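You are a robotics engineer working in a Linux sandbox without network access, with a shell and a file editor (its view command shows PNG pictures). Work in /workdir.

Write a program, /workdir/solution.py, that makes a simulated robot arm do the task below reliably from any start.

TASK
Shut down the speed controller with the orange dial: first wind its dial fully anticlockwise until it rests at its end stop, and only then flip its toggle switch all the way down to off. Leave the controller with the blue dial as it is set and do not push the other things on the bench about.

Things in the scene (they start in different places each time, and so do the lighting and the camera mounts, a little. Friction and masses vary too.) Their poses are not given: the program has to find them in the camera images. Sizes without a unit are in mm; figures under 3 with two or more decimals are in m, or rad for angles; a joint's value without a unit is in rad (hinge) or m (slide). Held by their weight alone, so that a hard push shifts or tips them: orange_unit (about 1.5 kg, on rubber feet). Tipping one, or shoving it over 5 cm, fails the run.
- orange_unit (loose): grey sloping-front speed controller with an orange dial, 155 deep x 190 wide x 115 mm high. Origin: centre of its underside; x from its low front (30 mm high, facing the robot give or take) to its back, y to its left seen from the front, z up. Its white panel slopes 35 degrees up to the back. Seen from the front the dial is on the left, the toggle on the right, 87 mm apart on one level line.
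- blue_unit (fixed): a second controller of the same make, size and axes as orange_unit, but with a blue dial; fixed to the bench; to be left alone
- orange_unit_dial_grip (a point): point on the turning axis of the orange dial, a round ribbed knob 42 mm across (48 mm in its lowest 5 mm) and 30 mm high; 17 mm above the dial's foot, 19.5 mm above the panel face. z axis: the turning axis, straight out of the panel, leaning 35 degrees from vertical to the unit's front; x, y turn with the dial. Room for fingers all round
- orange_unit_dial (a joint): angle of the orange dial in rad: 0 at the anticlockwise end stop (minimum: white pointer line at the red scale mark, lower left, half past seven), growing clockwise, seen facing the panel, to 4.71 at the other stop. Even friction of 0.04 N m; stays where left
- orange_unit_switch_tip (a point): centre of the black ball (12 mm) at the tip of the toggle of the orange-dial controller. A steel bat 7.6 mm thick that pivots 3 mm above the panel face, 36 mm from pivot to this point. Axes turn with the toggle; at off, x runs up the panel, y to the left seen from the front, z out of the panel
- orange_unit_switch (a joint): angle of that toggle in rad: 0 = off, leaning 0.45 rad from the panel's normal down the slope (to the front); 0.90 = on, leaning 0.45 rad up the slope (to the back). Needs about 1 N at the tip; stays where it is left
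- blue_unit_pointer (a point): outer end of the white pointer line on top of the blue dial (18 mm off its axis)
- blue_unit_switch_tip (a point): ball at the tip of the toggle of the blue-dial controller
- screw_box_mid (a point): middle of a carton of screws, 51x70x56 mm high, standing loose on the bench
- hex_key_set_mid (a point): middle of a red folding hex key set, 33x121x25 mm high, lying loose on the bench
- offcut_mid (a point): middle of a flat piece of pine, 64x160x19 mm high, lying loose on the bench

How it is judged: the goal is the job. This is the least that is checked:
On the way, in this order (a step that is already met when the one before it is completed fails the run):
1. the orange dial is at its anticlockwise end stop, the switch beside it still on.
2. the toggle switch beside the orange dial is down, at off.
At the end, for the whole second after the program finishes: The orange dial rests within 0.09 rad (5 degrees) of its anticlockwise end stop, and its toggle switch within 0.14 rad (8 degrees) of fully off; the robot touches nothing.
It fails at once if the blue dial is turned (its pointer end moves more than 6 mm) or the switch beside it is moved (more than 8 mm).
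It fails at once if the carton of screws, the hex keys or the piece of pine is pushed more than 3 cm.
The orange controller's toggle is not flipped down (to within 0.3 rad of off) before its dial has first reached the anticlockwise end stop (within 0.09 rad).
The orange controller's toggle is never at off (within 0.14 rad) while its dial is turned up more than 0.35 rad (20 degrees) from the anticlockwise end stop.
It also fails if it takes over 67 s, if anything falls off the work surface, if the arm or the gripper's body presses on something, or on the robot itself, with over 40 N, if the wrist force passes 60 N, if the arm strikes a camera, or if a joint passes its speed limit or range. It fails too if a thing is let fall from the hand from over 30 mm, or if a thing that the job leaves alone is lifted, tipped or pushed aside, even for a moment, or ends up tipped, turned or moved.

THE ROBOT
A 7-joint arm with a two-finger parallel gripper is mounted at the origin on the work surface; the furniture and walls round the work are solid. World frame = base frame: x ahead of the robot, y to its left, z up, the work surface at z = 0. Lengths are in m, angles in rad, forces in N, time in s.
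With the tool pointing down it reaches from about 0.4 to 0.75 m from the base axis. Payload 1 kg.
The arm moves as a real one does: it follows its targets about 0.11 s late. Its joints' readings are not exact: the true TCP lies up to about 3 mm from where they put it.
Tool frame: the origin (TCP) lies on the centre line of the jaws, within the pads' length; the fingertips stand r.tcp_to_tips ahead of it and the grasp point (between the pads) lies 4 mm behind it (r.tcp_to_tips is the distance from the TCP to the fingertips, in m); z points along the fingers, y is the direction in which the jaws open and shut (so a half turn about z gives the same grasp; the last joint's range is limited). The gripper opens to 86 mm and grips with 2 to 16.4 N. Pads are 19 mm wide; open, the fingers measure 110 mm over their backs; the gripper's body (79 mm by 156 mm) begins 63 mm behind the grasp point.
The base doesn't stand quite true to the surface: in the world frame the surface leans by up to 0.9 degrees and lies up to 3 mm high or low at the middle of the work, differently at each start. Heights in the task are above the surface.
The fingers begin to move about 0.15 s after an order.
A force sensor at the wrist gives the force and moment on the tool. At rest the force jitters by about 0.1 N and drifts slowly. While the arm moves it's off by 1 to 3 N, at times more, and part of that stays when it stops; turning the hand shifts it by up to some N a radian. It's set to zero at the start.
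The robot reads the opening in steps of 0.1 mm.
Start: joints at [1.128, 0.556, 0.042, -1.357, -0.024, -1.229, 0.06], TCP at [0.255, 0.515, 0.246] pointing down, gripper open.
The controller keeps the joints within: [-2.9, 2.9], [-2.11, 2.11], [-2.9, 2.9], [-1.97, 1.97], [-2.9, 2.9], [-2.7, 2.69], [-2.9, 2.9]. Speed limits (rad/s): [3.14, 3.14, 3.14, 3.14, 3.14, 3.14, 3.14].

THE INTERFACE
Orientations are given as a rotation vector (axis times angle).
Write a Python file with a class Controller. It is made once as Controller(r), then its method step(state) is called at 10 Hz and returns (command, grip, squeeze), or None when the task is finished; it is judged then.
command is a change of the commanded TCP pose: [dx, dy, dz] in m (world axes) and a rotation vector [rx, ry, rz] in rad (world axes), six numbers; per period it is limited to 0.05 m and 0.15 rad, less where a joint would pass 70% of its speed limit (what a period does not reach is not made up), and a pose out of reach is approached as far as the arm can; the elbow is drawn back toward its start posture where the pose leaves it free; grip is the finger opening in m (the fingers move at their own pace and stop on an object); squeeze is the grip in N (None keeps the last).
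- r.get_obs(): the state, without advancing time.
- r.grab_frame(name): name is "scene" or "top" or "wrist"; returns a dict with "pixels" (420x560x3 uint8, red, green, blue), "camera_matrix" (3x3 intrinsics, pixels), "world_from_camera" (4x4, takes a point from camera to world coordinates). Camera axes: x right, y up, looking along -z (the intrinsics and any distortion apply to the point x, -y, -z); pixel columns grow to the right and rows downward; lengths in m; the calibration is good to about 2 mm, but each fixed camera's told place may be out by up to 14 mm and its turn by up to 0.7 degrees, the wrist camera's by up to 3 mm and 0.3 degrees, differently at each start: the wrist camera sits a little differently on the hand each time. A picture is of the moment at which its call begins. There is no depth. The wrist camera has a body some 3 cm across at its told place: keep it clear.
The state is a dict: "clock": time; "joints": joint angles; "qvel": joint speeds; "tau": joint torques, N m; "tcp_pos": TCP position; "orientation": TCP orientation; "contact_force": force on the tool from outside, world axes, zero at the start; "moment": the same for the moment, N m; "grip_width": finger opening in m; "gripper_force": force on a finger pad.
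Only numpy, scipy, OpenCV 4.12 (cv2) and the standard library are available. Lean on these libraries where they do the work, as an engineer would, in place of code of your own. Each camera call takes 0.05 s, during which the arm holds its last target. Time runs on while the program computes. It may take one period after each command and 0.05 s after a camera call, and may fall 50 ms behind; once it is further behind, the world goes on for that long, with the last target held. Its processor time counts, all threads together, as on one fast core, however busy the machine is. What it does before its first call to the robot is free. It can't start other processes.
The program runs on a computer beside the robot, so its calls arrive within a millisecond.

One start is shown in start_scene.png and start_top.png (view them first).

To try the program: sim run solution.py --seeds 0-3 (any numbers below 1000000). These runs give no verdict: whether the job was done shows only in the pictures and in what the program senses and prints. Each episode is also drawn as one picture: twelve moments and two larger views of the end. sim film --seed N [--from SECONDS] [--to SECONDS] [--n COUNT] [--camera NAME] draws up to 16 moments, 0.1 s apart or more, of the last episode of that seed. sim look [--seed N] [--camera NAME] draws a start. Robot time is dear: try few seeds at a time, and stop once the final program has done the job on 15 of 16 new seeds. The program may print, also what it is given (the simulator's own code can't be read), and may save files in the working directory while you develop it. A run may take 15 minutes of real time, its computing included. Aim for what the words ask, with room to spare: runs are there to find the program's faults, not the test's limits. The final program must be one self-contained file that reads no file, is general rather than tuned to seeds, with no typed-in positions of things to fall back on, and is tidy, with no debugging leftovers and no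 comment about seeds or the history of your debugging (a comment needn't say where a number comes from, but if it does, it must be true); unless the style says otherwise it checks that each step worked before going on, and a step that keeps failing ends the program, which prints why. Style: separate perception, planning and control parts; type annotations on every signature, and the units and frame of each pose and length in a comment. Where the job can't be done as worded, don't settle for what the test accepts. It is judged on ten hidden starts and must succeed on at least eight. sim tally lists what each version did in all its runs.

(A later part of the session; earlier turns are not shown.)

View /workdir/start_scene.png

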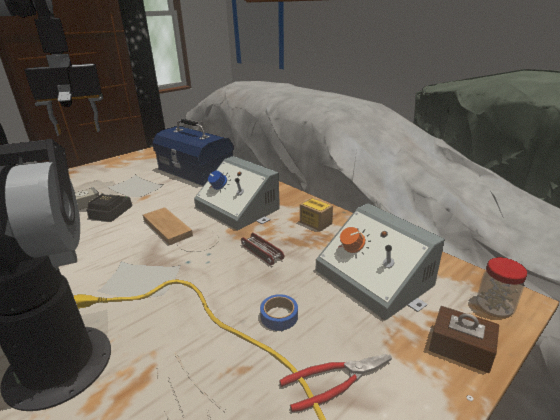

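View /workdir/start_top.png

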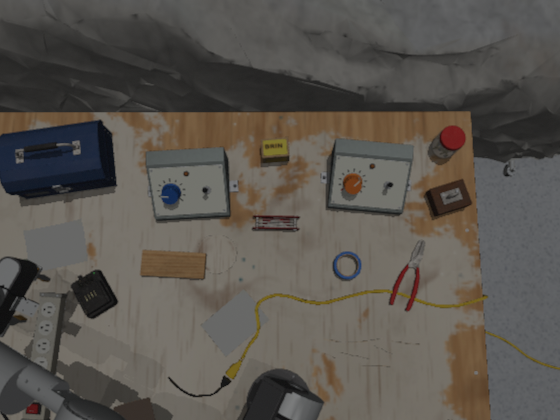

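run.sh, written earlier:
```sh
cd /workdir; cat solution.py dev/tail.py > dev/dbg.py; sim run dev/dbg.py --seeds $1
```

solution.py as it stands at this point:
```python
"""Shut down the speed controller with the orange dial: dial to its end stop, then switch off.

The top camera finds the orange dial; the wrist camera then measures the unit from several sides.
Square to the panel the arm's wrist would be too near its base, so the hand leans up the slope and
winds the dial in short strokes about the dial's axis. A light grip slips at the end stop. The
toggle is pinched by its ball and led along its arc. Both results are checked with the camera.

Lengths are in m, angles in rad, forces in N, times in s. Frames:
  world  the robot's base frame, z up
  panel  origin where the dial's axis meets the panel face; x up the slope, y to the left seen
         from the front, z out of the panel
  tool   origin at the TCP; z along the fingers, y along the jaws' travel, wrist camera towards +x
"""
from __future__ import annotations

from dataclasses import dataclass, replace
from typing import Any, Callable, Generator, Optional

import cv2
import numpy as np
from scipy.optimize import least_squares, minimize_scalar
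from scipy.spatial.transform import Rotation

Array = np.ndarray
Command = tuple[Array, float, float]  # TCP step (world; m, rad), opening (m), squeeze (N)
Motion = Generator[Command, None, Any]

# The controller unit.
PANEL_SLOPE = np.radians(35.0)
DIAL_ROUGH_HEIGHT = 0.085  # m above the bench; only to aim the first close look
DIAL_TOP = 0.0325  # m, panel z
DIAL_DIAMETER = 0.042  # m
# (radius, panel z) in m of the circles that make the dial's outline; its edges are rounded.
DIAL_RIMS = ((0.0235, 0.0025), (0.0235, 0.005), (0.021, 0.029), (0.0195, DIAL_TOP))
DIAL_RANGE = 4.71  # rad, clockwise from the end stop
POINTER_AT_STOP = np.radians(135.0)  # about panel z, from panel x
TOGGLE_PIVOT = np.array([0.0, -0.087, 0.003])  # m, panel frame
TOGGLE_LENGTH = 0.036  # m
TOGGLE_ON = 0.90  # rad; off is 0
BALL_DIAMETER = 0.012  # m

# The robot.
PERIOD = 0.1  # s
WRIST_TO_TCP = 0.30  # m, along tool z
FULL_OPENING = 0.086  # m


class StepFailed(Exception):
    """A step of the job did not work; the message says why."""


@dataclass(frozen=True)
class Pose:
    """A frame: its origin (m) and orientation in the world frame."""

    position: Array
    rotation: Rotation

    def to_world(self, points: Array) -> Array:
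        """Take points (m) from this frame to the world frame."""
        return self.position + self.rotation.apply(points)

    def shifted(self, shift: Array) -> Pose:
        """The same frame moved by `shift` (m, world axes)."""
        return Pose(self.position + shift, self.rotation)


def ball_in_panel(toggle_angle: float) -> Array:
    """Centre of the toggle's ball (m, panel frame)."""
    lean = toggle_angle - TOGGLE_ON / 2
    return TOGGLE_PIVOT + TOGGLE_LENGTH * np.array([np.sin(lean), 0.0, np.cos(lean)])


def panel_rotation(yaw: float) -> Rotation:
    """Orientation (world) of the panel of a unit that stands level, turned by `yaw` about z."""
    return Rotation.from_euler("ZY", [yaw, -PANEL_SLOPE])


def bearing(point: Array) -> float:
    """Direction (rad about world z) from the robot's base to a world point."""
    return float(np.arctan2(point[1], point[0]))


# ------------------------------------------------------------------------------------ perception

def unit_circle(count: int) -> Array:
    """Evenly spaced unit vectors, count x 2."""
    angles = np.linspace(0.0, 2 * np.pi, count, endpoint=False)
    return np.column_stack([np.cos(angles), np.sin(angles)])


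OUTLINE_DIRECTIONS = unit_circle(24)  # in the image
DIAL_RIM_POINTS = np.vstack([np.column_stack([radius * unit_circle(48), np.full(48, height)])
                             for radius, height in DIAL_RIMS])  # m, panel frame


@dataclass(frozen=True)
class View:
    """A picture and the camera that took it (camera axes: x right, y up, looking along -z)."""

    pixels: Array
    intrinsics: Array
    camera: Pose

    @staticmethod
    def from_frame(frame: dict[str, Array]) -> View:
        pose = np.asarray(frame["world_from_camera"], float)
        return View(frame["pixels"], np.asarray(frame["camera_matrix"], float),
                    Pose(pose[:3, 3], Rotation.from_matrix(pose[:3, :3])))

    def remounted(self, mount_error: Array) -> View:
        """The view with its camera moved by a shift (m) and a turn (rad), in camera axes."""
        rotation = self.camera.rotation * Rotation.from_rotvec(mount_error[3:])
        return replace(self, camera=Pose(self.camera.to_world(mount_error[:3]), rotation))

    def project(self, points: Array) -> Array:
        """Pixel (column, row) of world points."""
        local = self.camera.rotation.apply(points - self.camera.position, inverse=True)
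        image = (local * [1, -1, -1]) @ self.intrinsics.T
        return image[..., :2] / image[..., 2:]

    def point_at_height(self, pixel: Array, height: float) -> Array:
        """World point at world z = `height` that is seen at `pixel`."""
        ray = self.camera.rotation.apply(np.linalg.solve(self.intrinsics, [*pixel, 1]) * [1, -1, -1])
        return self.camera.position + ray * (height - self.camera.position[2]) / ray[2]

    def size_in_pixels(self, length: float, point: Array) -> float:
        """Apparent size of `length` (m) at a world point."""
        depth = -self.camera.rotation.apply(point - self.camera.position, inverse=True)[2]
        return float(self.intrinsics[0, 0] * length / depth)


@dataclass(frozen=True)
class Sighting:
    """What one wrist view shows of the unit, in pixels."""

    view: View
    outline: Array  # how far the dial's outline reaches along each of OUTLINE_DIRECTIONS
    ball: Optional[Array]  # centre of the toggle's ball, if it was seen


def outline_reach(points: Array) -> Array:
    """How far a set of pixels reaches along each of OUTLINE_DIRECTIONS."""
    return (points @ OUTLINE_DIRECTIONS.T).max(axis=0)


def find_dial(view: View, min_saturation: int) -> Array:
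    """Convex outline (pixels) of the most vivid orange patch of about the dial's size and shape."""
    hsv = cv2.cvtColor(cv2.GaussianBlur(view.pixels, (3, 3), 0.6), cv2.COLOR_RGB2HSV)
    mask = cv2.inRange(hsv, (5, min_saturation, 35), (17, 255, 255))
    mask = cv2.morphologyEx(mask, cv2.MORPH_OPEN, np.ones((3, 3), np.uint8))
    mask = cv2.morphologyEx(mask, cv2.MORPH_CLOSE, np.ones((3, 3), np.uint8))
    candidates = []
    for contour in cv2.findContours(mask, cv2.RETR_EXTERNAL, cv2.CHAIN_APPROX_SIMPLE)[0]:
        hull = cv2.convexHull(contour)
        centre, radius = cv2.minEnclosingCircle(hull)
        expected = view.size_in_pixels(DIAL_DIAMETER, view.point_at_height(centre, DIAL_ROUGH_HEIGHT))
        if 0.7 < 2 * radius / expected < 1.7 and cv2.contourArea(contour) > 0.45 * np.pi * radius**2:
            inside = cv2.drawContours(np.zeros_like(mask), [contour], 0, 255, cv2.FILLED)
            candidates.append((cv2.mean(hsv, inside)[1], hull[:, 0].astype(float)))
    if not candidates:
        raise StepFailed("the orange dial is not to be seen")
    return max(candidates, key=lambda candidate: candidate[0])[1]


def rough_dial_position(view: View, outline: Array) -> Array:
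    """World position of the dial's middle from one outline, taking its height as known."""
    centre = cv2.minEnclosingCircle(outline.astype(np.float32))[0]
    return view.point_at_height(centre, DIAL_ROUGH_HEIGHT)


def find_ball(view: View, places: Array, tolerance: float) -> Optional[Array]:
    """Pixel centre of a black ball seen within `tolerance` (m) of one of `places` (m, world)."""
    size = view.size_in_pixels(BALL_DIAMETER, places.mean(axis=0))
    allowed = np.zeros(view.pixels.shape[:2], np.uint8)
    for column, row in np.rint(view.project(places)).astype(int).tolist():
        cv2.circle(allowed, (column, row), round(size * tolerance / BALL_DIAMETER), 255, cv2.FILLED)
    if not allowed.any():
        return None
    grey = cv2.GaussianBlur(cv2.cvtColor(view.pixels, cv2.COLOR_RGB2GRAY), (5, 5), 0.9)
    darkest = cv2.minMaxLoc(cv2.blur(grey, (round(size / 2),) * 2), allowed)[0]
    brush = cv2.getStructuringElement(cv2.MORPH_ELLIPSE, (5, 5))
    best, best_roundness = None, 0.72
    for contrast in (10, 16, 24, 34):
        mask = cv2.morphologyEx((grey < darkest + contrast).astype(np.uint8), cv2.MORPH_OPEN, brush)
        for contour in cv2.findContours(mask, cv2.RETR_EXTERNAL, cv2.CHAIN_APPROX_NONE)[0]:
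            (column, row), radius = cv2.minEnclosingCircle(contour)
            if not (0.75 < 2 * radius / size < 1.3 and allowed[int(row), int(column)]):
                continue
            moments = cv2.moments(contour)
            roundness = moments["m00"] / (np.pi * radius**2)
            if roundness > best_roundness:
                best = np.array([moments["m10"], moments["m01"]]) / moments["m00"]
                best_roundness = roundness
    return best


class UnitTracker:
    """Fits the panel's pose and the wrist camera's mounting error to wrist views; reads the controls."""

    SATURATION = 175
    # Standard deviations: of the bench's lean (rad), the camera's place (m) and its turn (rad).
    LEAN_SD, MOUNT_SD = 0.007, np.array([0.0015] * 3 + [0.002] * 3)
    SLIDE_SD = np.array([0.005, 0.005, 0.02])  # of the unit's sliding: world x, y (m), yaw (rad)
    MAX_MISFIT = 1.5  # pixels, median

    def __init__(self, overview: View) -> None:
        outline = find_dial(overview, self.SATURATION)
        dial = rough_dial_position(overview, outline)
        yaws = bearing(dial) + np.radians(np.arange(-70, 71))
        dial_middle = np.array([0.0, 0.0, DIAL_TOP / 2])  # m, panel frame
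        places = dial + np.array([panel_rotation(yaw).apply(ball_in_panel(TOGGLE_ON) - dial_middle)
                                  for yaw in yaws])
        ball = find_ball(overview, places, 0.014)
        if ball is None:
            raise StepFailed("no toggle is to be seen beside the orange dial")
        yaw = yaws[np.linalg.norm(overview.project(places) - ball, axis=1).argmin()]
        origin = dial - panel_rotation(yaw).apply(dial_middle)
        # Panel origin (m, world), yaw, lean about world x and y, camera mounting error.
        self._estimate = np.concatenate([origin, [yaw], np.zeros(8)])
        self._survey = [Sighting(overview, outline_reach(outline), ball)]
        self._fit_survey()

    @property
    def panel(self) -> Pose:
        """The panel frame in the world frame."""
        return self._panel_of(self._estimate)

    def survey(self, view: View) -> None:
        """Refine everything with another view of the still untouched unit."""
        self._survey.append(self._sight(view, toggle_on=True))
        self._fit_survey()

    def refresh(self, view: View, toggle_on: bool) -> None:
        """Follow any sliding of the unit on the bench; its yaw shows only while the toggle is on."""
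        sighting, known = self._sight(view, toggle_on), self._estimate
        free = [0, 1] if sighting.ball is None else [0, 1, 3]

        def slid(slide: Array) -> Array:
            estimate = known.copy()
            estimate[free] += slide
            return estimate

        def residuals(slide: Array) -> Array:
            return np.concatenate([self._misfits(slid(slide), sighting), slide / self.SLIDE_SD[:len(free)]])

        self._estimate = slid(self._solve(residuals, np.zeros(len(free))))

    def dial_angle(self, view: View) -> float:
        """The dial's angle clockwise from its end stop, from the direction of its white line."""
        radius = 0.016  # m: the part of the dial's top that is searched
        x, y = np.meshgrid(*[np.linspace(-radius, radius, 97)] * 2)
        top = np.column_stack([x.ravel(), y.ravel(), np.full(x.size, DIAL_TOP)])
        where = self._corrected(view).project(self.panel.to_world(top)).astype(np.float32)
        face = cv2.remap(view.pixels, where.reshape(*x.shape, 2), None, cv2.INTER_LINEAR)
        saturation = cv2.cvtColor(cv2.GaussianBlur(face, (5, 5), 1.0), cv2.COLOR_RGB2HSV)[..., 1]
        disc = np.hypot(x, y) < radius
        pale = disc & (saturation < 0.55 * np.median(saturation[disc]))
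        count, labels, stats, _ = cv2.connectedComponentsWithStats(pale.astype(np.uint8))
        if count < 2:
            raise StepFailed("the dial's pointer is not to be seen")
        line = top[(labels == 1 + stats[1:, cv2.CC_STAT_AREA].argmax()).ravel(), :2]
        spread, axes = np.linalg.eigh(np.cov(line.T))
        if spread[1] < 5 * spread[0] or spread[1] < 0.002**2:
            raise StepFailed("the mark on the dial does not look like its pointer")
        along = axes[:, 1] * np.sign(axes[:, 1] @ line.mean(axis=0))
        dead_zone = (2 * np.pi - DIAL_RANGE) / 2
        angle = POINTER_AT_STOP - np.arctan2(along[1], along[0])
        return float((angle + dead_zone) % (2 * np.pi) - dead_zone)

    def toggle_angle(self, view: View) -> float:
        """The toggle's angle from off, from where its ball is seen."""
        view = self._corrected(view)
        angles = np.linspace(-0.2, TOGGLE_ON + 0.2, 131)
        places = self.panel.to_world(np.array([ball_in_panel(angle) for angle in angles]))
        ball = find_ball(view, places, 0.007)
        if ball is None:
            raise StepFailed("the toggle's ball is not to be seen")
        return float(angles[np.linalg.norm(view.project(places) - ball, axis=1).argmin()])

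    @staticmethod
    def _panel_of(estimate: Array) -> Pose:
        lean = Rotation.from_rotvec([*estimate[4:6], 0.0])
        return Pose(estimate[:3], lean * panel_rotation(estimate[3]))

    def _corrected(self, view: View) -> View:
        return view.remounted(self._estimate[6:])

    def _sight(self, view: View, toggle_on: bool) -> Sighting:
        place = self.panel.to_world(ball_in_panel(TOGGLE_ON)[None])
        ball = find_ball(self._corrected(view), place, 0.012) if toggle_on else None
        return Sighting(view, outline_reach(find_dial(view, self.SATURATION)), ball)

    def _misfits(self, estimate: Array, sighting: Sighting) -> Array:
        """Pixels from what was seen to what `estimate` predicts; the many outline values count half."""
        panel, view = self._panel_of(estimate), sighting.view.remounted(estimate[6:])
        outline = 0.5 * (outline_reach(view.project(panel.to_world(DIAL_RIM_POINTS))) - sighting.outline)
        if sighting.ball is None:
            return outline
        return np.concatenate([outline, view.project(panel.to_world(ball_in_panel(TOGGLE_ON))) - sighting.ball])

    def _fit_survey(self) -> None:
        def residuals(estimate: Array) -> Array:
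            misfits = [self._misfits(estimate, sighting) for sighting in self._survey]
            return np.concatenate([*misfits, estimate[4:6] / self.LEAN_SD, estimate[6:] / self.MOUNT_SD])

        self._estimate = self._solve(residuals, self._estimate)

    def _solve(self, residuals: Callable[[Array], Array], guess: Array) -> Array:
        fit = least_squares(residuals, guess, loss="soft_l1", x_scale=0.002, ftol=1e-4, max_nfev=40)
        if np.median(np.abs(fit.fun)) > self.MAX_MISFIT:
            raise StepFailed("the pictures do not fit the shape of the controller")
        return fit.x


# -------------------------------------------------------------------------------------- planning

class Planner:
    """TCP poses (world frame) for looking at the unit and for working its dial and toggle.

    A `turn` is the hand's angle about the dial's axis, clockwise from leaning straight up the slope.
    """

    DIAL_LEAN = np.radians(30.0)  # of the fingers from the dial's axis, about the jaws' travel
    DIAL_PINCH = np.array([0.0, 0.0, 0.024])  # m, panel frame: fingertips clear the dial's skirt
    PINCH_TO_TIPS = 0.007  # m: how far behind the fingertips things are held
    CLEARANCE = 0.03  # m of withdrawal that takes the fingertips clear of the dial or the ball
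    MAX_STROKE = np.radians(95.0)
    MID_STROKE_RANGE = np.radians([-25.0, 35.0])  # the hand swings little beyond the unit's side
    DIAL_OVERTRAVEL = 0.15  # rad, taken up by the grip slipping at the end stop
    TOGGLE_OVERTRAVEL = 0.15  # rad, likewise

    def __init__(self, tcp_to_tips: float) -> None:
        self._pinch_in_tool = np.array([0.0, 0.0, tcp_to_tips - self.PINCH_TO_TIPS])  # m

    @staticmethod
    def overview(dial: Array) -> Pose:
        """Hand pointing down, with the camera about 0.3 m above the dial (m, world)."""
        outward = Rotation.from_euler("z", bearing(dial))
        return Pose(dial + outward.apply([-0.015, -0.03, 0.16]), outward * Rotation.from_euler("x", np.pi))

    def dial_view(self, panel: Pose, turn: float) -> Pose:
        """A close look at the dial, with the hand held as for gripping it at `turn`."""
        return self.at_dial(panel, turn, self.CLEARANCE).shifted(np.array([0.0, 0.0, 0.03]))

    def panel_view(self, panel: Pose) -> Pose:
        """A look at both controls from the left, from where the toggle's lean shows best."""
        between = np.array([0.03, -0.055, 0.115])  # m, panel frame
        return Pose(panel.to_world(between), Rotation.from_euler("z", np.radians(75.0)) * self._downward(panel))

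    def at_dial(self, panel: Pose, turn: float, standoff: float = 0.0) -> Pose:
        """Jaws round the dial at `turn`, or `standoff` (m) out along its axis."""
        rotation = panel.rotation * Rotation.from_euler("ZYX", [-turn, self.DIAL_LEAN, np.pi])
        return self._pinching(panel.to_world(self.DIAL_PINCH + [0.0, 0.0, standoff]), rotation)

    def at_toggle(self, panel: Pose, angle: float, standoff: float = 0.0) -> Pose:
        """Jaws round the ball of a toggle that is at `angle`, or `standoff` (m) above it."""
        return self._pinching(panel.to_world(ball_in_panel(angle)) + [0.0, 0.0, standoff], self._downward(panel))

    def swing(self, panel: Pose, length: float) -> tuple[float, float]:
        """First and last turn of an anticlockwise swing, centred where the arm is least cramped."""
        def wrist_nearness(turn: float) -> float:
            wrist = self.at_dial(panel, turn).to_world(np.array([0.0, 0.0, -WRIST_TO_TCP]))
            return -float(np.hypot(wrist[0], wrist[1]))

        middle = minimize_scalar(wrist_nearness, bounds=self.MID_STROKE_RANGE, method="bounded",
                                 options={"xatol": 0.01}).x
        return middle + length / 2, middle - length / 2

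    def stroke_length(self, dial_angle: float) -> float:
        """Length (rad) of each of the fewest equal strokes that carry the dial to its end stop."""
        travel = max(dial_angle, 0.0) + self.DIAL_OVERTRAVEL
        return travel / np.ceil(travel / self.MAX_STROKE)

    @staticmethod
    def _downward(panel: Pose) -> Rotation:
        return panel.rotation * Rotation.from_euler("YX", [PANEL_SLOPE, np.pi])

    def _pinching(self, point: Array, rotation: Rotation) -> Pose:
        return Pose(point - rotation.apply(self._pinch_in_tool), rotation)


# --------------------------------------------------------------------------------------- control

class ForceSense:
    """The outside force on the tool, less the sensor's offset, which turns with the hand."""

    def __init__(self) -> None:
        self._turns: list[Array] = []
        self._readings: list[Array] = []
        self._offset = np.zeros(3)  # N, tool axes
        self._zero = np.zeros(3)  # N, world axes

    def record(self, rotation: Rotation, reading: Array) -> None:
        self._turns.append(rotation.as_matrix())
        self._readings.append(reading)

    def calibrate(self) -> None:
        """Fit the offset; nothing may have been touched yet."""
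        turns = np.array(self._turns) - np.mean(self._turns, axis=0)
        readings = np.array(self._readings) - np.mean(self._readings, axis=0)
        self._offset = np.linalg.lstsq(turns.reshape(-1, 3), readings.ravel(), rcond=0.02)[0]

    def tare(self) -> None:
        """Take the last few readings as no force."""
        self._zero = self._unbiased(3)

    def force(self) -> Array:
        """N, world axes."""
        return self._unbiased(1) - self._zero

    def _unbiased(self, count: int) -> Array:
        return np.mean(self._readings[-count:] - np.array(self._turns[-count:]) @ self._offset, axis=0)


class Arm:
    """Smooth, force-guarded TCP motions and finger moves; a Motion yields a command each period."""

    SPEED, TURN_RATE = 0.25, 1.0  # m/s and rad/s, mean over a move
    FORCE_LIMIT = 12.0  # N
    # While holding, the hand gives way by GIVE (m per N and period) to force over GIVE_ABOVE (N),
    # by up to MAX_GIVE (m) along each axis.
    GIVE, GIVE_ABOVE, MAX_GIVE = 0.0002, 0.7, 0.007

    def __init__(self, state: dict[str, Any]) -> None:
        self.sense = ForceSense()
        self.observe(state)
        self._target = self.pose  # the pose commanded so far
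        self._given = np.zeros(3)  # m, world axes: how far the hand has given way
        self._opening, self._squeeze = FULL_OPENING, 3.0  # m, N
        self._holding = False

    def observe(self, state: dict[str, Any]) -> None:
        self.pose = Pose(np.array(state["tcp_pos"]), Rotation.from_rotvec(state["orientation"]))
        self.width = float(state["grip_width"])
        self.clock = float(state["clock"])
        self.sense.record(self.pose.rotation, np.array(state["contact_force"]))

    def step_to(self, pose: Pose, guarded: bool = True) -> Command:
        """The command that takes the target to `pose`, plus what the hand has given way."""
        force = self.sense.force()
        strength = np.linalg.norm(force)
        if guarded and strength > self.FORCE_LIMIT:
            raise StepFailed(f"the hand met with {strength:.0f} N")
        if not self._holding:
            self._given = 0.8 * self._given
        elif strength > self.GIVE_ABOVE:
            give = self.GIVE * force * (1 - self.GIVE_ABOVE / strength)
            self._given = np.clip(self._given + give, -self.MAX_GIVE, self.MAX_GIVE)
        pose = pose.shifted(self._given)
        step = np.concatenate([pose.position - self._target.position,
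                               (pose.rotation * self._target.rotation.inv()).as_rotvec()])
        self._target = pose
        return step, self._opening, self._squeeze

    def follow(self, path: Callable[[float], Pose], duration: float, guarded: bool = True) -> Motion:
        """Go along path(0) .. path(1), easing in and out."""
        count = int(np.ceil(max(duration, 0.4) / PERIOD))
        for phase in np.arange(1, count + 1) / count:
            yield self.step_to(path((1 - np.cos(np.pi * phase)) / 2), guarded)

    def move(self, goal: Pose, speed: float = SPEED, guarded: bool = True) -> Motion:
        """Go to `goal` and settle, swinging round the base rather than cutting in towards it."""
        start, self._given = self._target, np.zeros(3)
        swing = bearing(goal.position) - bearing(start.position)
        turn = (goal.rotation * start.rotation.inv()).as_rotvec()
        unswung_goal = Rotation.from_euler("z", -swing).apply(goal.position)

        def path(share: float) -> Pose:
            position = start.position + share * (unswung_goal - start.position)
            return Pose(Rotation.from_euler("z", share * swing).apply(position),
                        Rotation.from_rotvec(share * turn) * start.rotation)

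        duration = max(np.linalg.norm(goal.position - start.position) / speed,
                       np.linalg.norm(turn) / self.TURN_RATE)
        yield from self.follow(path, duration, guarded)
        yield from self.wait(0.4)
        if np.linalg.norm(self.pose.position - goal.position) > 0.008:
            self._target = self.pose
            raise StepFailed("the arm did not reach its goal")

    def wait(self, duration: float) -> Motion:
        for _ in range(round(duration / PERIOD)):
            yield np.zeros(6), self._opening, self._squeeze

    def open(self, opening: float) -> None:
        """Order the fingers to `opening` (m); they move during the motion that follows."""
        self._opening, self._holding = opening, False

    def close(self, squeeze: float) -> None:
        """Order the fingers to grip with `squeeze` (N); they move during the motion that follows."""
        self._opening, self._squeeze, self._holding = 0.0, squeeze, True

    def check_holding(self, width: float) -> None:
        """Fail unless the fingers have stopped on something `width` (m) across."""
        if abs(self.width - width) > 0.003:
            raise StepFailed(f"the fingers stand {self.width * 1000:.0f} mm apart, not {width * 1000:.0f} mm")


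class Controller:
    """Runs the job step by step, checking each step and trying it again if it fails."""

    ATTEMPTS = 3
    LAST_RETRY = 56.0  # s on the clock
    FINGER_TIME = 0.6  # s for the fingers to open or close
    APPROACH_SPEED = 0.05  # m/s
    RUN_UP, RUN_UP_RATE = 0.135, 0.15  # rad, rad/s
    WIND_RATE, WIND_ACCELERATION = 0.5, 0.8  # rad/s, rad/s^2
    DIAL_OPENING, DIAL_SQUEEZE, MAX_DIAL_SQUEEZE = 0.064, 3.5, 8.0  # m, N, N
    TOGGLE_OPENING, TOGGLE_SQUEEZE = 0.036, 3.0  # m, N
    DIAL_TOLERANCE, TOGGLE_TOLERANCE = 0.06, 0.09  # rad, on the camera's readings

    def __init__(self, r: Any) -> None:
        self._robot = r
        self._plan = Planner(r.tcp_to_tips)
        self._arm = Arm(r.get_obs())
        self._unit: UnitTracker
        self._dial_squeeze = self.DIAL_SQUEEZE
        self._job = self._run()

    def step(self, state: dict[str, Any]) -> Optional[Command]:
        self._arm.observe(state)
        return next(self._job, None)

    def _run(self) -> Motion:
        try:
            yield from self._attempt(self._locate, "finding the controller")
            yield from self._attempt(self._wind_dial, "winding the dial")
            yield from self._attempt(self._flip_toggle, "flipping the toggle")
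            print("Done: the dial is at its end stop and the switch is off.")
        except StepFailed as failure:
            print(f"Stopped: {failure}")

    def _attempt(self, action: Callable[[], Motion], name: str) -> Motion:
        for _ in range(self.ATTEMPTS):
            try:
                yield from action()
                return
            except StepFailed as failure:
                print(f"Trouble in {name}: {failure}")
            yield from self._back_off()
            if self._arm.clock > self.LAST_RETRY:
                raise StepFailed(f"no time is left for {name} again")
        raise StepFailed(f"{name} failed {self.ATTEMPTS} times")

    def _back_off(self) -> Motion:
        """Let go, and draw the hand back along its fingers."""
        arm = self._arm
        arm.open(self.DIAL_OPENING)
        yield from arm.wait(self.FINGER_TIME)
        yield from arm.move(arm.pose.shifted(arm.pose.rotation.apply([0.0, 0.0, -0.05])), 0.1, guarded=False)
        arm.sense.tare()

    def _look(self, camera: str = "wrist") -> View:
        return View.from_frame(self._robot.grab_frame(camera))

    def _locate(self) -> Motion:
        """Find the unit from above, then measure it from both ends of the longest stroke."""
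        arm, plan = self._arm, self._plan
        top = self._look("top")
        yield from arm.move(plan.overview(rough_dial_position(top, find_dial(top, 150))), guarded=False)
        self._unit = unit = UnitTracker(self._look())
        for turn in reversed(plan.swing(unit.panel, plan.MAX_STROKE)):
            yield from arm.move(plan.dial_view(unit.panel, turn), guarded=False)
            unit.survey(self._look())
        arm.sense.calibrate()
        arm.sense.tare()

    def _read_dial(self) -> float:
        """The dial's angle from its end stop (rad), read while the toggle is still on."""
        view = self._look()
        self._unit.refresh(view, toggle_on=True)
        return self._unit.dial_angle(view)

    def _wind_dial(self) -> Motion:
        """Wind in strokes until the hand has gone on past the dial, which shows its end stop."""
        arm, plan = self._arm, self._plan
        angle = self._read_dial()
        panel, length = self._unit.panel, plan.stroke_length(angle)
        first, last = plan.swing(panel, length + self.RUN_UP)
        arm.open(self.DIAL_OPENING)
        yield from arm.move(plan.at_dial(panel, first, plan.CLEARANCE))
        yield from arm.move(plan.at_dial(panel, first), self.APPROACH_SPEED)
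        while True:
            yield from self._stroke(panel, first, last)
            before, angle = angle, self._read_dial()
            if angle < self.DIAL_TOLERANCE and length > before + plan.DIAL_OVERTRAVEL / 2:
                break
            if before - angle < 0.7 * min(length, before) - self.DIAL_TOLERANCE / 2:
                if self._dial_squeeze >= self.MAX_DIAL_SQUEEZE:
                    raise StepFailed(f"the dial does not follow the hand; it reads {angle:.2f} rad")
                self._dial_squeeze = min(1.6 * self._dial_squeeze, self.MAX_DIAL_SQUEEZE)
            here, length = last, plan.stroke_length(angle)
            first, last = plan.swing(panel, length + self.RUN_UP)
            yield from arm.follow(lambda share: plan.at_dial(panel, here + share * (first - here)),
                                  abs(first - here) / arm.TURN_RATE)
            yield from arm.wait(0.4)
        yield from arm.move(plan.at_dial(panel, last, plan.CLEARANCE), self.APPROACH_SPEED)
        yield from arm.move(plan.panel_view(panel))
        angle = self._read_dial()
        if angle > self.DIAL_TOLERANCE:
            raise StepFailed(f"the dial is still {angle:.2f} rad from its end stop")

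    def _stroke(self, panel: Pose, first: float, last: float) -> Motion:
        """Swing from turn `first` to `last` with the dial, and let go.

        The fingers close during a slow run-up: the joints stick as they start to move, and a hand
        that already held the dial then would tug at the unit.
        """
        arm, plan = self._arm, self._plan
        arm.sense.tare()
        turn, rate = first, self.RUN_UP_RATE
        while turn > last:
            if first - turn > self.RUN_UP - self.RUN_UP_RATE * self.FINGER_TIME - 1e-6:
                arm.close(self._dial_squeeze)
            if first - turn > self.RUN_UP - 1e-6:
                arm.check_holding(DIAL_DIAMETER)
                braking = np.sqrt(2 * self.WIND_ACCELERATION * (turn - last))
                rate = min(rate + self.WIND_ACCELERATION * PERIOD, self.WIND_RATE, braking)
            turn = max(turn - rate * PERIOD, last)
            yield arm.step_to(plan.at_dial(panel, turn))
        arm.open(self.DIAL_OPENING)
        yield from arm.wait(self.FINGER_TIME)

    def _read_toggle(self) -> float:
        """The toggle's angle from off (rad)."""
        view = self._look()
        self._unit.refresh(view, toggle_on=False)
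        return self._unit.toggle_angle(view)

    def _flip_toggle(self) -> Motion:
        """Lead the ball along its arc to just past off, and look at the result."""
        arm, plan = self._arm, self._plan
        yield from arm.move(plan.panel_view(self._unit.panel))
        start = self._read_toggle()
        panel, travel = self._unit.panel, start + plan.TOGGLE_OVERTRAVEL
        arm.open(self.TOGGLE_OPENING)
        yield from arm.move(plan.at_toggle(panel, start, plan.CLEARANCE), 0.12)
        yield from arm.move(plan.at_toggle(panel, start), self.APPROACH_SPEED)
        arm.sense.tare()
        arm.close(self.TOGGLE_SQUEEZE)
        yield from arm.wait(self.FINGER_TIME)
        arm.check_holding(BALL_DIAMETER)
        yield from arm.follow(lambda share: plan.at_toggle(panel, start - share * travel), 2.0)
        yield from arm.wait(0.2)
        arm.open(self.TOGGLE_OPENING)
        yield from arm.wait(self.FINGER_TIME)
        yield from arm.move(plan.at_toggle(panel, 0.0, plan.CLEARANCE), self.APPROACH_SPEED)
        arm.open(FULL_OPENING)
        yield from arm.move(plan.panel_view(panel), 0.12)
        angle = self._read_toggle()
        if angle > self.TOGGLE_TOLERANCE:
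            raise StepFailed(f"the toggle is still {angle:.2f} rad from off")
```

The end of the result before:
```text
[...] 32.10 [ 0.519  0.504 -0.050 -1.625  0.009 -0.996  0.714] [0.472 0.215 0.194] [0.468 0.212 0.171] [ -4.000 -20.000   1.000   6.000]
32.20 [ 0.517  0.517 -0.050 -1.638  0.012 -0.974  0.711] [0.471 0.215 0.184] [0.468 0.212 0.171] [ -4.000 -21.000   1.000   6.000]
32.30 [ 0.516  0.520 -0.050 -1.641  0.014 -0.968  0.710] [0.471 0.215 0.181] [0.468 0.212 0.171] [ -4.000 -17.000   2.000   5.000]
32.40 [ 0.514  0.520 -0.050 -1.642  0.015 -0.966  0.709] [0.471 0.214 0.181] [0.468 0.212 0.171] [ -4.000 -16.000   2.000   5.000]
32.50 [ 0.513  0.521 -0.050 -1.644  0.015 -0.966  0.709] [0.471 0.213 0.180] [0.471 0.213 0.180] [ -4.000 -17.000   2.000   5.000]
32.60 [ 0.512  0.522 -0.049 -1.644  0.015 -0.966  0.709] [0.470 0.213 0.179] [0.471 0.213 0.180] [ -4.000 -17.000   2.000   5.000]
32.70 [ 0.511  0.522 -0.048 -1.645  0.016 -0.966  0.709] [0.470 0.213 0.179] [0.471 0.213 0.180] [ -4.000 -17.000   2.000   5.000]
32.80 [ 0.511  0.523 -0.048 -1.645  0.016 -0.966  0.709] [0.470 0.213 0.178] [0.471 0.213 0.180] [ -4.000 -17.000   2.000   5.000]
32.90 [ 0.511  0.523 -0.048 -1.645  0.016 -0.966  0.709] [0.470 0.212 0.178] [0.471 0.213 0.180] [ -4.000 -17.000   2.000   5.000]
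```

```bash
cd /workdir; python3 - <<'E'
import pickle,numpy as np
np.set_printoptions(precision=1,suppress=True,linewidth=200,floatmode='fixed')
l,f=pickle.load(open('data/run_257815.pkl','rb'))
for p,s in zip(l,l[1:]):
    if s['clock']<8.5: print('%.2f'%s['clock'],'step',(s['tgt']-p['tgt'])*1e3,'err',(s['tcp_pos']-p['tgt'])*1e3,(s['joints']-p['joints'])*10,s['joints'].round(2)[3])
E
```

```text
0.15 step [ 9.3 -4.9  0.1] err [-2.8  2.1  0.7] [ 0.0 -0.0 -0.0  0.0 -0.0  0.0  0.0] -1.36
0.25 step [14.9 -8.3  0.2] err [-11.1   6.6   0.7] [-0.0 -0.0  0.0  0.0  0.0 -0.0 -0.0] -1.36
0.35 step [ 19.7 -11.9   0.3] err [-16.9  10.3   1.6] [-0.1 -0.0 -0.0  0.0  0.0 -0.0 -0.0] -1.36
0.45 step [ 23.5 -15.7   0.4] err [-19.5  13.1   4.0] [-0.3 -0.0 -0.1  0.0  0.0  0.0 -0.1] -1.35
0.55 step [ 26.0 -19.5   0.4] err [-22.8  16.7   5.1] [-0.3 -0.0 -0.1  0.0  0.1 -0.0 -0.1] -1.35
0.65 step [ 27.2 -23.0   0.5] err [-25.6  20.6   5.8] [-0.4  0.0 -0.1  0.0  0.1 -0.0 -0.1] -1.35
0.75 step [ 27.1 -26.0   0.5] err [-26.8  24.4   6.9] [-0.5 -0.0 -0.2  0.0  0.1  0.0 -0.1] -1.35
0.85 step [ 25.7 -28.2   0.5] err [-26.7  27.6   8.0] [-0.5  0.0 -0.2  0.0  0.1 -0.0 -0.1] -1.34
0.95 step [ 23.3 -29.3   0.5] err [-25.2  29.9   9.2] [-0.6 -0.0 -0.2  0.0  0.1  0.0 -0.1] -1.34
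1.05 step [ 20.3 -29.1   0.5] err [-22.8  31.0  10.2] [-0.6  0.0 -0.2  0.0  0.1 -0.0 -0.1] -1.34
1.15 step [ 16.9 -27.6   0.4] err [-19.6  30.8  10.3] [-0.6  0.0 -0.1  0.0  0.1  0.0 -0.1] -1.34
1.25 step [ 13.4 -24.7   0.4] err [-16.1  29.0  10.2] [-0.5  0.0 -0.1  0.0  0.1 -0.0 -0.1] -1.34
1.35 step [ 10.0 -20.6   0.3] err [-12.4  25.8  10.3] [-0.5  0.0 -0.1  0.0  0.1 -0.0 -0.1] -1.33
1.45 step [  6.9 -15.5   0.2] err [-8.9 21.3 10.4] [-0.4  0.0 -0.1  0.0  0.1 -0.0 -0.1] -1.33
1.55 step [ 4.0 -9.6  0.1] err [-5.6 15.7 10.5] [-0.4  0.0 -0.1  0.0  0.0 -0.0 -0.1] -1.33
1.65 step [ 1.3 -3.3  0.0] err [-2.5  9.3 10.6] [-0.3 -0.0 -0.0 -0.0  0.0  0.0 -0.0] -1.33
1.75 step [0.0 0.0 0.0] err [0.6 3.2 9.8] [-0.2  0.0 -0.0  0.0  0.0  0.0 -0.0] -1.33
1.85 step [0.0 0.0 0.0] err [ 2.5 -0.9  9.1] [-0.1  0.0  0.0 -0.0  0.0  0.0 -0.0] -1.33
1.95 step [0.0 0.0 0.0] err [ 3.1 -0.9  9.0] [-0.0 -0.0  0.0  0.0 -0.0  0.0  0.0] -1.33
2.05 step [0.0 0.0 0.0] err [2.9 1.4 8.3] [-0.0  0.0  0.1 -0.0 -0.0  0.0  0.0] -1.33
2.15 step [-1.3  1.3 -3.8] err [2.7 1.1 7.4] [-0.0 -0.0  0.1 -0.0 -0.0  0.0  0.0] -1.34
2.30 step [ -3.7   3.7 -10.9] err [ 3.7 -1.5  9.5] [-0.0  0.0  0.1 -0.0 -0.1  0.0  0.0] -1.34
2.40 step [ -5.6   5.4 -16.4] err [ 8.1 -8.4 19.0] [ 0.1  0.0 -0.0 -0.1 -0.3  0.1  0.1] -1.35
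2.50 step [ -6.7   6.2 -19.3] err [ 9.9 -6.7 25.7] [ 0.5  0.1 -0.1 -0.2 -0.6  0.2  0.2] -1.36
2.60 step [ -6.8   6.1 -19.3] err [10.5 -6.5 28.5] [ 0.7  0.3 -0.2 -0.3 -0.9  0.2  0.4] -1.39
2.70 step [ -5.8   5.0 -16.4] err [10.3 -5.4 28.3] [ 0.9  0.4 -0.3 -0.3 -1.0  0.2  0.4] -1.42
2.80 step [ -3.9   3.3 -10.9] err [ 8.0 -1.8 24.1] [ 0.9  0.5 -0.3 -0.3 -0.9  0.2  0.5] -1.45
2.90 step [-1.4  1.2 -3.8] err [ 4.9  1.6 17.1] [ 0.7  0.5 -0.2 -0.2 -0.8  0.1  0.4] -1.47
3.00 step [0.0 0.0 0.0] err [1.2 5.0 8.3] [ 0.5  0.4 -0.2 -0.1 -0.5  0.1  0.3] -1.49
3.10 step [0.0 0.0 0.0] err [-0.2  5.7  3.8] [ 0.2  0.2 -0.1 -0.1 -0.2  0.0  0.1] -1.49
3.20 step [0.0 0.0 0.0] err [2.3 1.9 6.3] [ 0.0  0.0 -0.1 -0.0 -0.1 -0.0  0.0] -1.49
3.30 step [0.0 0.0 0.0] err [ 3.2 -0.1  7.2] [-0.0  0.0 -0.0 -0.0 -0.0  0.0  0.0] -1.49
3.40 step [ 0.0 -0.0  0.0] err [2.5 0.6 7.0] [ 0.0 -0.0  0.0 -0.0  0.0  0.0  0.0] -1.49
3.55 step [ 0.0 -0.0  0.1] err [2.4 0.4 7.2] [ 0.0  0.0 -0.0 -0.0  0.0 -0.0  0.0] -1.49
3.65 step [ 0.0 -0.0  0.1] err [1.5 0.2 6.8] [-0.0 -0.0 -0.0  0.0  0.0 -0.0  0.1] -1.49
3.75 step [ 0.0 -0.0  0.1] err [-1.9  0.2  3.5] [-0.0  0.0  0.0  0.0  0.2 -0.0  0.2] -1.49
3.85 step [ 0.0 -0.0  0.2] err [-0.8 -1.1  2.5] [-0.2 -0.0 -0.0  0.1  0.3 -0.0  0.3] -1.48
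3.95 step [ 0.1 -0.0  0.2] err [-0.3 -2.3  3.3] [-0.2 -0.1 -0.0  0.1  0.4 -0.0  0.4] -1.47
4.05 step [ 0.1 -0.0  0.2] err [-0.8 -3.4  3.4] [-0.2 -0.1 -0.0  0.1  0.5  0.0  0.5] -1.46
4.15 step [ 0.1 -0.0  0.2] err [-0.6 -3.9  3.4] [-0.3 -0.2 -0.0  0.0  0.6  0.1  0.6] -1.46
4.25 step [ 0.1 -0.0  0.2] err [ 0.1 -2.8  3.7] [-0.3 -0.2 -0.0 -0.0  0.6  0.2  0.6] -1.46
4.35 step [ 0.1 -0.0  0.2] err [ 1.9 -0.4  4.9] [-0.3 -0.2 -0.0 -0.1  0.7  0.3  0.6] -1.47
4.45 step [ 0.1 -0.0  0.2] err [1.1 0.4 4.2] [-0.3 -0.2 -0.0 -0.2  0.7  0.4  0.6] -1.49
4.55 step [ 0.1 -0.0  0.2] err [1.0 0.3 4.4] [-0.3 -0.3 -0.0 -0.3  0.7  0.5  0.6] -1.51
4.65 step [ 0.0 -0.0  0.2] err [ 1.1 -0.3  4.7] [-0.2 -0.3 -0.0 -0.3  0.6  0.5  0.6] -1.55
4.75 step [ 0.0 -0.0  0.1] err [ 0.9 -0.3  4.9] [-0.2 -0.2 -0.0 -0.4  0.6  0.5  0.5] -1.58
4.85 step [ 0.0 -0.0  0.1] err [ 1.0 -1.0  5.2] [-0.2 -0.2 -0.0 -0.3  0.5  0.5  0.4] -1.62
4.95 step [ 0.0 -0.0  0.1] err [ 1.5 -2.7  5.7] [-0.2 -0.2 -0.0 -0.3  0.4  0.4  0.3] -1.65
5.05 step [ 0.0 -0.0  0.0] err [ 2.1 -4.9  6.2] [-0.1 -0.1  0.0 -0.2  0.3  0.4  0.2] -1.67
5.15 step [0.0 0.0 0.0] err [ 2.1 -3.8  6.3] [-0.1 -0.1  0.1 -0.2  0.2  0.3  0.2] -1.69
5.25 step [0.0 0.0 0.0] err [ 1.6 -1.5  6.4] [-0.1 -0.1  0.1 -0.1  0.1  0.1  0.1] -1.7
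5.35 step [0.0 0.0 0.0] err [ 1.7 -0.5  6.6] [-0.0 -0.0  0.1 -0.0 -0.0  0.0  0.0] -1.7
5.45 step [0.0 0.0 0.0] err [1.3 0.6 6.6] [-0.0 -0.0  0.1 -0.0 -0.0  0.0  0.0] -1.7
5.55 step [ 0.4  0.2 -4.6] err [1.5 0.4 6.7] [-0.0 -0.0  0.0 -0.0 -0.1  0.0  0.0] -1.7
5.75 step [  1.0   0.6 -11.2] err [ 1.5  0.1 11.4] [-0.0 -0.0  0.1 -0.0 -0.1  0.0  0.0] -1.71
5.85 step [  1.0   0.6 -11.2] err [ 1.8  0.1 21.5] [-0.0  0.0  0.1 -0.0 -0.1  0.1 -0.0] -1.71
5.95 step [ 0.4  0.2 -4.6] err [ 2.3  0.5 22.9] [-0.0  0.2  0.1 -0.0 -0.1  0.1 -0.1] -1.71
6.05 step [0.0 0.0 0.0] err [ 0.8  0.3 13.9] [-0.0  0.2  0.1 -0.0 -0.1  0.1 -0.1] -1.71
6.15 step [0.0 0.0 0.0] err [1.0 0.2 7.6] [-0.0  0.1  0.1 -0.0 -0.1  0.1 -0.0] -1.71
6.25 step [0.0 0.0 0.0] err [1.7 0.1 7.1] [-0.0  0.0  0.0 -0.0 -0.0  0.0 -0.0] -1.71
6.35 step [0.0 0.0 0.0] err [1.8 0.1 6.6] [-0.0  0.0  0.0 -0.0 -0.0  0.0  0.0] -1.71
6.45 step [ 0.8 -0.2 -1.2] err [1.6 0.1 6.2] [-0.0 -0.0  0.0 -0.0 -0.0  0.0  0.0] -1.71
6.55 step [ 2.3 -0.6 -3.4] err [0.7 0.3 6.9] [-0.0  0.0  0.0 -0.0 -0.0  0.0  0.0] -1.71
6.65 step [ 3.3 -0.9 -4.9] err [-0.6  1.0 10.1] [-0.0 -0.0  0.0 -0.0 -0.0  0.0  0.0] -1.71
6.75 step [ 3.7 -1.0 -5.5] err [-1.7  1.1 13.1] [-0.1  0.0  0.0  0.0 -0.0  0.1  0.0] -1.71
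6.85 step [ 3.3 -0.9 -4.9] err [-4.2  0.1 12.1] [-0.1  0.1  0.1 -0.0 -0.0  0.1 -0.0] -1.71
6.95 step [ 2.3 -0.6 -3.4] err [-4.4 -0.3 10.8] [-0.1  0.1  0.1  0.0 -0.0  0.1 -0.0] -1.71
7.05 step [ 0.8 -0.2 -1.2] err [-2.2 -0.1  9.7] [-0.1  0.1  0.1  0.1 -0.0  0.1 -0.0] -1.71
7.15 step [0.0 0.0 0.0] err [-0.3 -0.3  7.7] [-0.1  0.1  0.1  0.0 -0.0  0.0 -0.0] -1.7
7.25 step [0.0 0.0 0.0] err [ 1.0 -0.4  6.5] [-0.0  0.0  0.0  0.0 -0.0  0.0 -0.0] -1.7
7.35 step [0.0 0.0 0.0] err [1.4 0.0 6.6] [-0.0 -0.0  0.0  0.0 -0.0  0.0  0.0] -1.7
7.45 step [0.0 0.0 0.0] err [1.5 0.3 6.3] [-0.0  0.0  0.0 -0.0 -0.0  0.0  0.0] -1.7
7.55 step [0.0 0.0 0.0] err [2.0 0.5 6.3] [-0.0 -0.0  0.0  0.0 -0.0  0.0  0.0] -1.7
7.65 step [0.0 0.0 0.0] err [2.1 0.3 6.1] [-0.0  0.0  0.0 -0.0 -0.0  0.0  0.0] -1.7
7.75 step [0.0 0.0 0.0] err [ 1.7 -0.4  6.3] [ 0.0 -0.0  0.0  0.0 -0.1 -0.1  0.0] -1.7
7.85 step [0.0 0.0 0.0] err [ 2.5 -1.1  7.4] [-0.0 -0.0  0.0  0.0 -0.1 -0.1 -0.0] -1.7
7.95 step [0.0 0.0 0.0] err [ 3.3 -1.6  8.3] [ 0.0  0.0  0.0  0.1 -0.1 -0.1  0.0] -1.69
8.05 step [0.0 0.0 0.0] err [ 2.8 -1.6  7.6] [ 0.0  0.0  0.0  0.0 -0.1 -0.1 -0.0] -1.69
8.15 step [0.2 0.1 0.0] err [ 2.2 -0.8  7.2] [ 0.0  0.0  0.0  0.0 -0.1 -0.1 -0.0] -1.68
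8.25 step [-0.1 -0.2  0.2] err [ 1.5 -1.7  7.0] [ 0.0  0.0  0.0  0.0 -0.1 -0.1 -0.0] -1.68
8.35 step [-0.1 -0.3  0.3] err [ 1.6 -1.4  6.8] [ 0.0  0.0  0.0  0.0 -0.1 -0.1 -0.0] -1.67
8.45 step [-0.0 -0.4  0.1] err [ 1.8 -1.0  6.6] [ 0.0  0.0  0.0  0.0 -0.1 -0.1 -0.0] -1.67
```

```bash
cd /workdir; python3 - <<'E'
s=open('solution.py').read()
def rep(a,b):
    global s
    assert s.count(a)==1,a
    s=s.replace(a,b)
rep('''        if np.linalg.norm(self.pose.position - goal.position) > 0.008:
            self._target = self.pose
            raise StepFailed("the arm did not reach its goal")
''','''        miss = self.pose.position - goal.position
        if np.linalg.norm(miss) > self.MAX_MISS:
            self._target = self.pose
            raise StepFailed("the arm did not reach its goal")
        twist = (self.pose.rotation * goal.rotation.inv()).as_rotvec()
        self._target = Pose(goal.position + self.TRIM * miss, Rotation.from_rotvec(self.TRIM * twist) * goal.rotation)
''')
rep('''    FORCE_LIMIT = 12.0  # N
''','''    FORCE_LIMIT = 12.0  # N
    MAX_MISS = 0.02  # m from a move's goal
    TRIM = 0.6  # share of a move's miss that the next motion makes up; the rest may be joint friction
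''')
rep("self._target = self.pose  # the pose commanded so far","self._target = self.pose  # where the commands so far are reckoned to put the TCP")
rep("max(duration, 0.4)","max(duration, 0.6)")
open('solution.py','w').write(s)
E
rm data/run_*; sh dev/run.sh 0-3
```

```text
seed 0: ran (40.6 s)
  peaks (forces smoothed over 0.04 s; joint_speed as a share of its limit): {'wrist_N': 7.07, 'joint_speed': 0.53}
  printed:
        fit [0.5559 0.241  0.074 ] [-17.67   0.2   -0.09] [-0.   2.2 -0. ] rms 0.47 [True, True, True]
        slide [0.  0.1] 0.0 med 0.26 True    dial_angle 3.075
        slide [-0.3 -0.9] -0.1 med 0.24 True    dial_angle 1.388
        slide [-0.4 -0.9] -0.0 med 0.18 True    dial_angle -0.046
        slide [-0.1  1.1] -0.0 med 0.19 True    dial_angle -0.027
        slide [-0.1  1. ] -0.0 med 0.25 FalseTrouble in flipping the toggle: the toggle's ball is not to be seen
        slide [-0.1  1. ] -0.0 med 0.24 FalseTrouble in flipping the toggle: the toggle's ball is not to be seen
        slide [-0.1  1. ] -0.0 med 0.22 False    toggle_angle 0.88
        slide [-0.   1.3] -0.0 med 0.21 False    toggle_angle 0.14
    Trouble in flipping the toggle: the toggle is still 0.14 rad from off
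    Stopped: flipping the toggle failed 3 times
        id 278712 max|q| [1.13 0.95 0.25 1.68 0.61 1.27 0.93] Fdial 5.2 Ftog 6.5 give 5.4
seed 1: ran (30.09 s, 0.24 s of it while the program computed)
  peaks (forces smoothed over 0.04 s; joint_speed as a share of its limit): {'wrist_N': 3.85, 'joint_speed': 0.4}
  printed:
        fit [ 0.5053 -0.1799  0.0716] [15.75 -0.08 -0.02] [1.5 0.5 1.6] rms 0.47 [True, True, False]
        slide [-0.1  0.2] 0.0 med 0.33 False    dial_angle 1.646
        slide [-0.4  0.2] -0.1 med 0.13 True    dial_angle 0.658
        slide [-0.4  0.3] -0.0 med 0.13 True    dial_angle -0.024
        slide [-0.3 -1.5] -0.0 med 0.50 False    dial_angle -0.012
        slide [-0.4 -1.7] -0.0 med 0.44 FalseTrouble in flipping the toggle: the toggle's ball is not to be seen
        slide [-0.7 -1.6] -0.0 med 0.35 FalseTrouble in flipping the toggle: the toggle's ball is not to be seen
        slide [-0.7 -1.9] -0.0 med 0.43 FalseTrouble in flipping the toggle: the toggle's ball is not to be seen
    Stopped: flipping the toggle failed 3 times
        id 285231 max|q| [1.13 0.74 0.3  1.82 0.72 1.23 2.01] Fdial 3.6 Ftog 0.0 give 2.5
seed 2: ran (30.35 s)
  peaks (forces smoothed over 0.04 s; joint_speed as a share of its limit): {'wrist_N': 5.0, 'joint_speed': 0.6}
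  printed:
        fit [0.5245 0.2421 0.0698] [-14.94   0.17  -0.1 ] [ 0.   3.8 -0.3] rms 0.42 [True, True, True]
        slide [-0.1  0.1] 0.0 med 0.26 True    dial_angle 2.632
        slide [-0.7 -0.2] 0.1 med 0.28 True    dial_angle 1.245
        slide [-0.6 -0.3] 0.0 med 0.22 True    dial_angle -0.026
        slide [-0.6  1.9] -0.2 med 0.18 True    dial_angle -0.026
        slide [-0.5  1.6] -0.2 med 0.20 FalseTrouble in flipping the toggle: the toggle's ball is not to be seen
        slide [-0.5  1.5] -0.2 med 0.18 FalseTrouble in flipping the toggle: the toggle's ball is not to be seen
        slide [-0.5  1.5] -0.2 med 0.19 FalseTrouble in flipping the toggle: the toggle's ball is not to be seen
    Stopped: flipping the toggle failed 3 times
        id 257815 max|q| [1.13 0.9  0.24 1.72 0.55 1.23 0.85] Fdial 5.0 Ftog 0.0 give 2.9
seed 3: ran (37.8 s)
  peaks (forces smoothed over 0.04 s; joint_speed as a share of its limit): {'wrist_N': 6.49, 'joint_speed': 0.42}
  printed:
        fit [ 0.4941 -0.1735  0.0678] [ 2.65 -0.   -0.05] [-0.6 -0.6  0.2] rms 0.34 [True, True, False]
        slide [-0.  0.] 0.0 med 0.16 False    dial_angle 1.751
        slide [-0.1  0.2] -0.1 med 0.23 True    dial_angle 0.74
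        slide [1.9 0.5] -0.5 med 0.23 True    dial_angle -0.006
        slide [ 1.4 -1.4] -0.5 med 0.13 False    dial_angle -0.015
        slide [ 1.3 -1.5] -0.5 med 0.14 FalseTrouble in flipping the toggle: the toggle's ball is not to be seen
        slide [ 1.2 -1.6] -0.5 med 0.17 FalseTrouble in flipping the toggle: the toggle's ball is not to be seen
        slide [ 1.1 -1.5] -0.5 med 0.18 False    toggle_angle 0.88
        slide [ 1.4 -1.5] -0.5 med 0.16 False    toggle_angle 0.08
    Done: the dial is at its end stop and the switch is off.
        id 255064 max|q| [1.13 0.72 0.3  1.85 0.88 1.23 1.78] Fdial 6.3 Ftog 5.2 give 7.0
seed 0 drawn, picture: /workdir/pics/film_23_0.png
seed 1 drawn, picture: /workdir/pics/film_23_1.png
seed 2 drawn, picture: /workdir/pics/film_23_2.png
seed 3 drawn, picture: /workdir/pics/film_23_3.png
4 run
```

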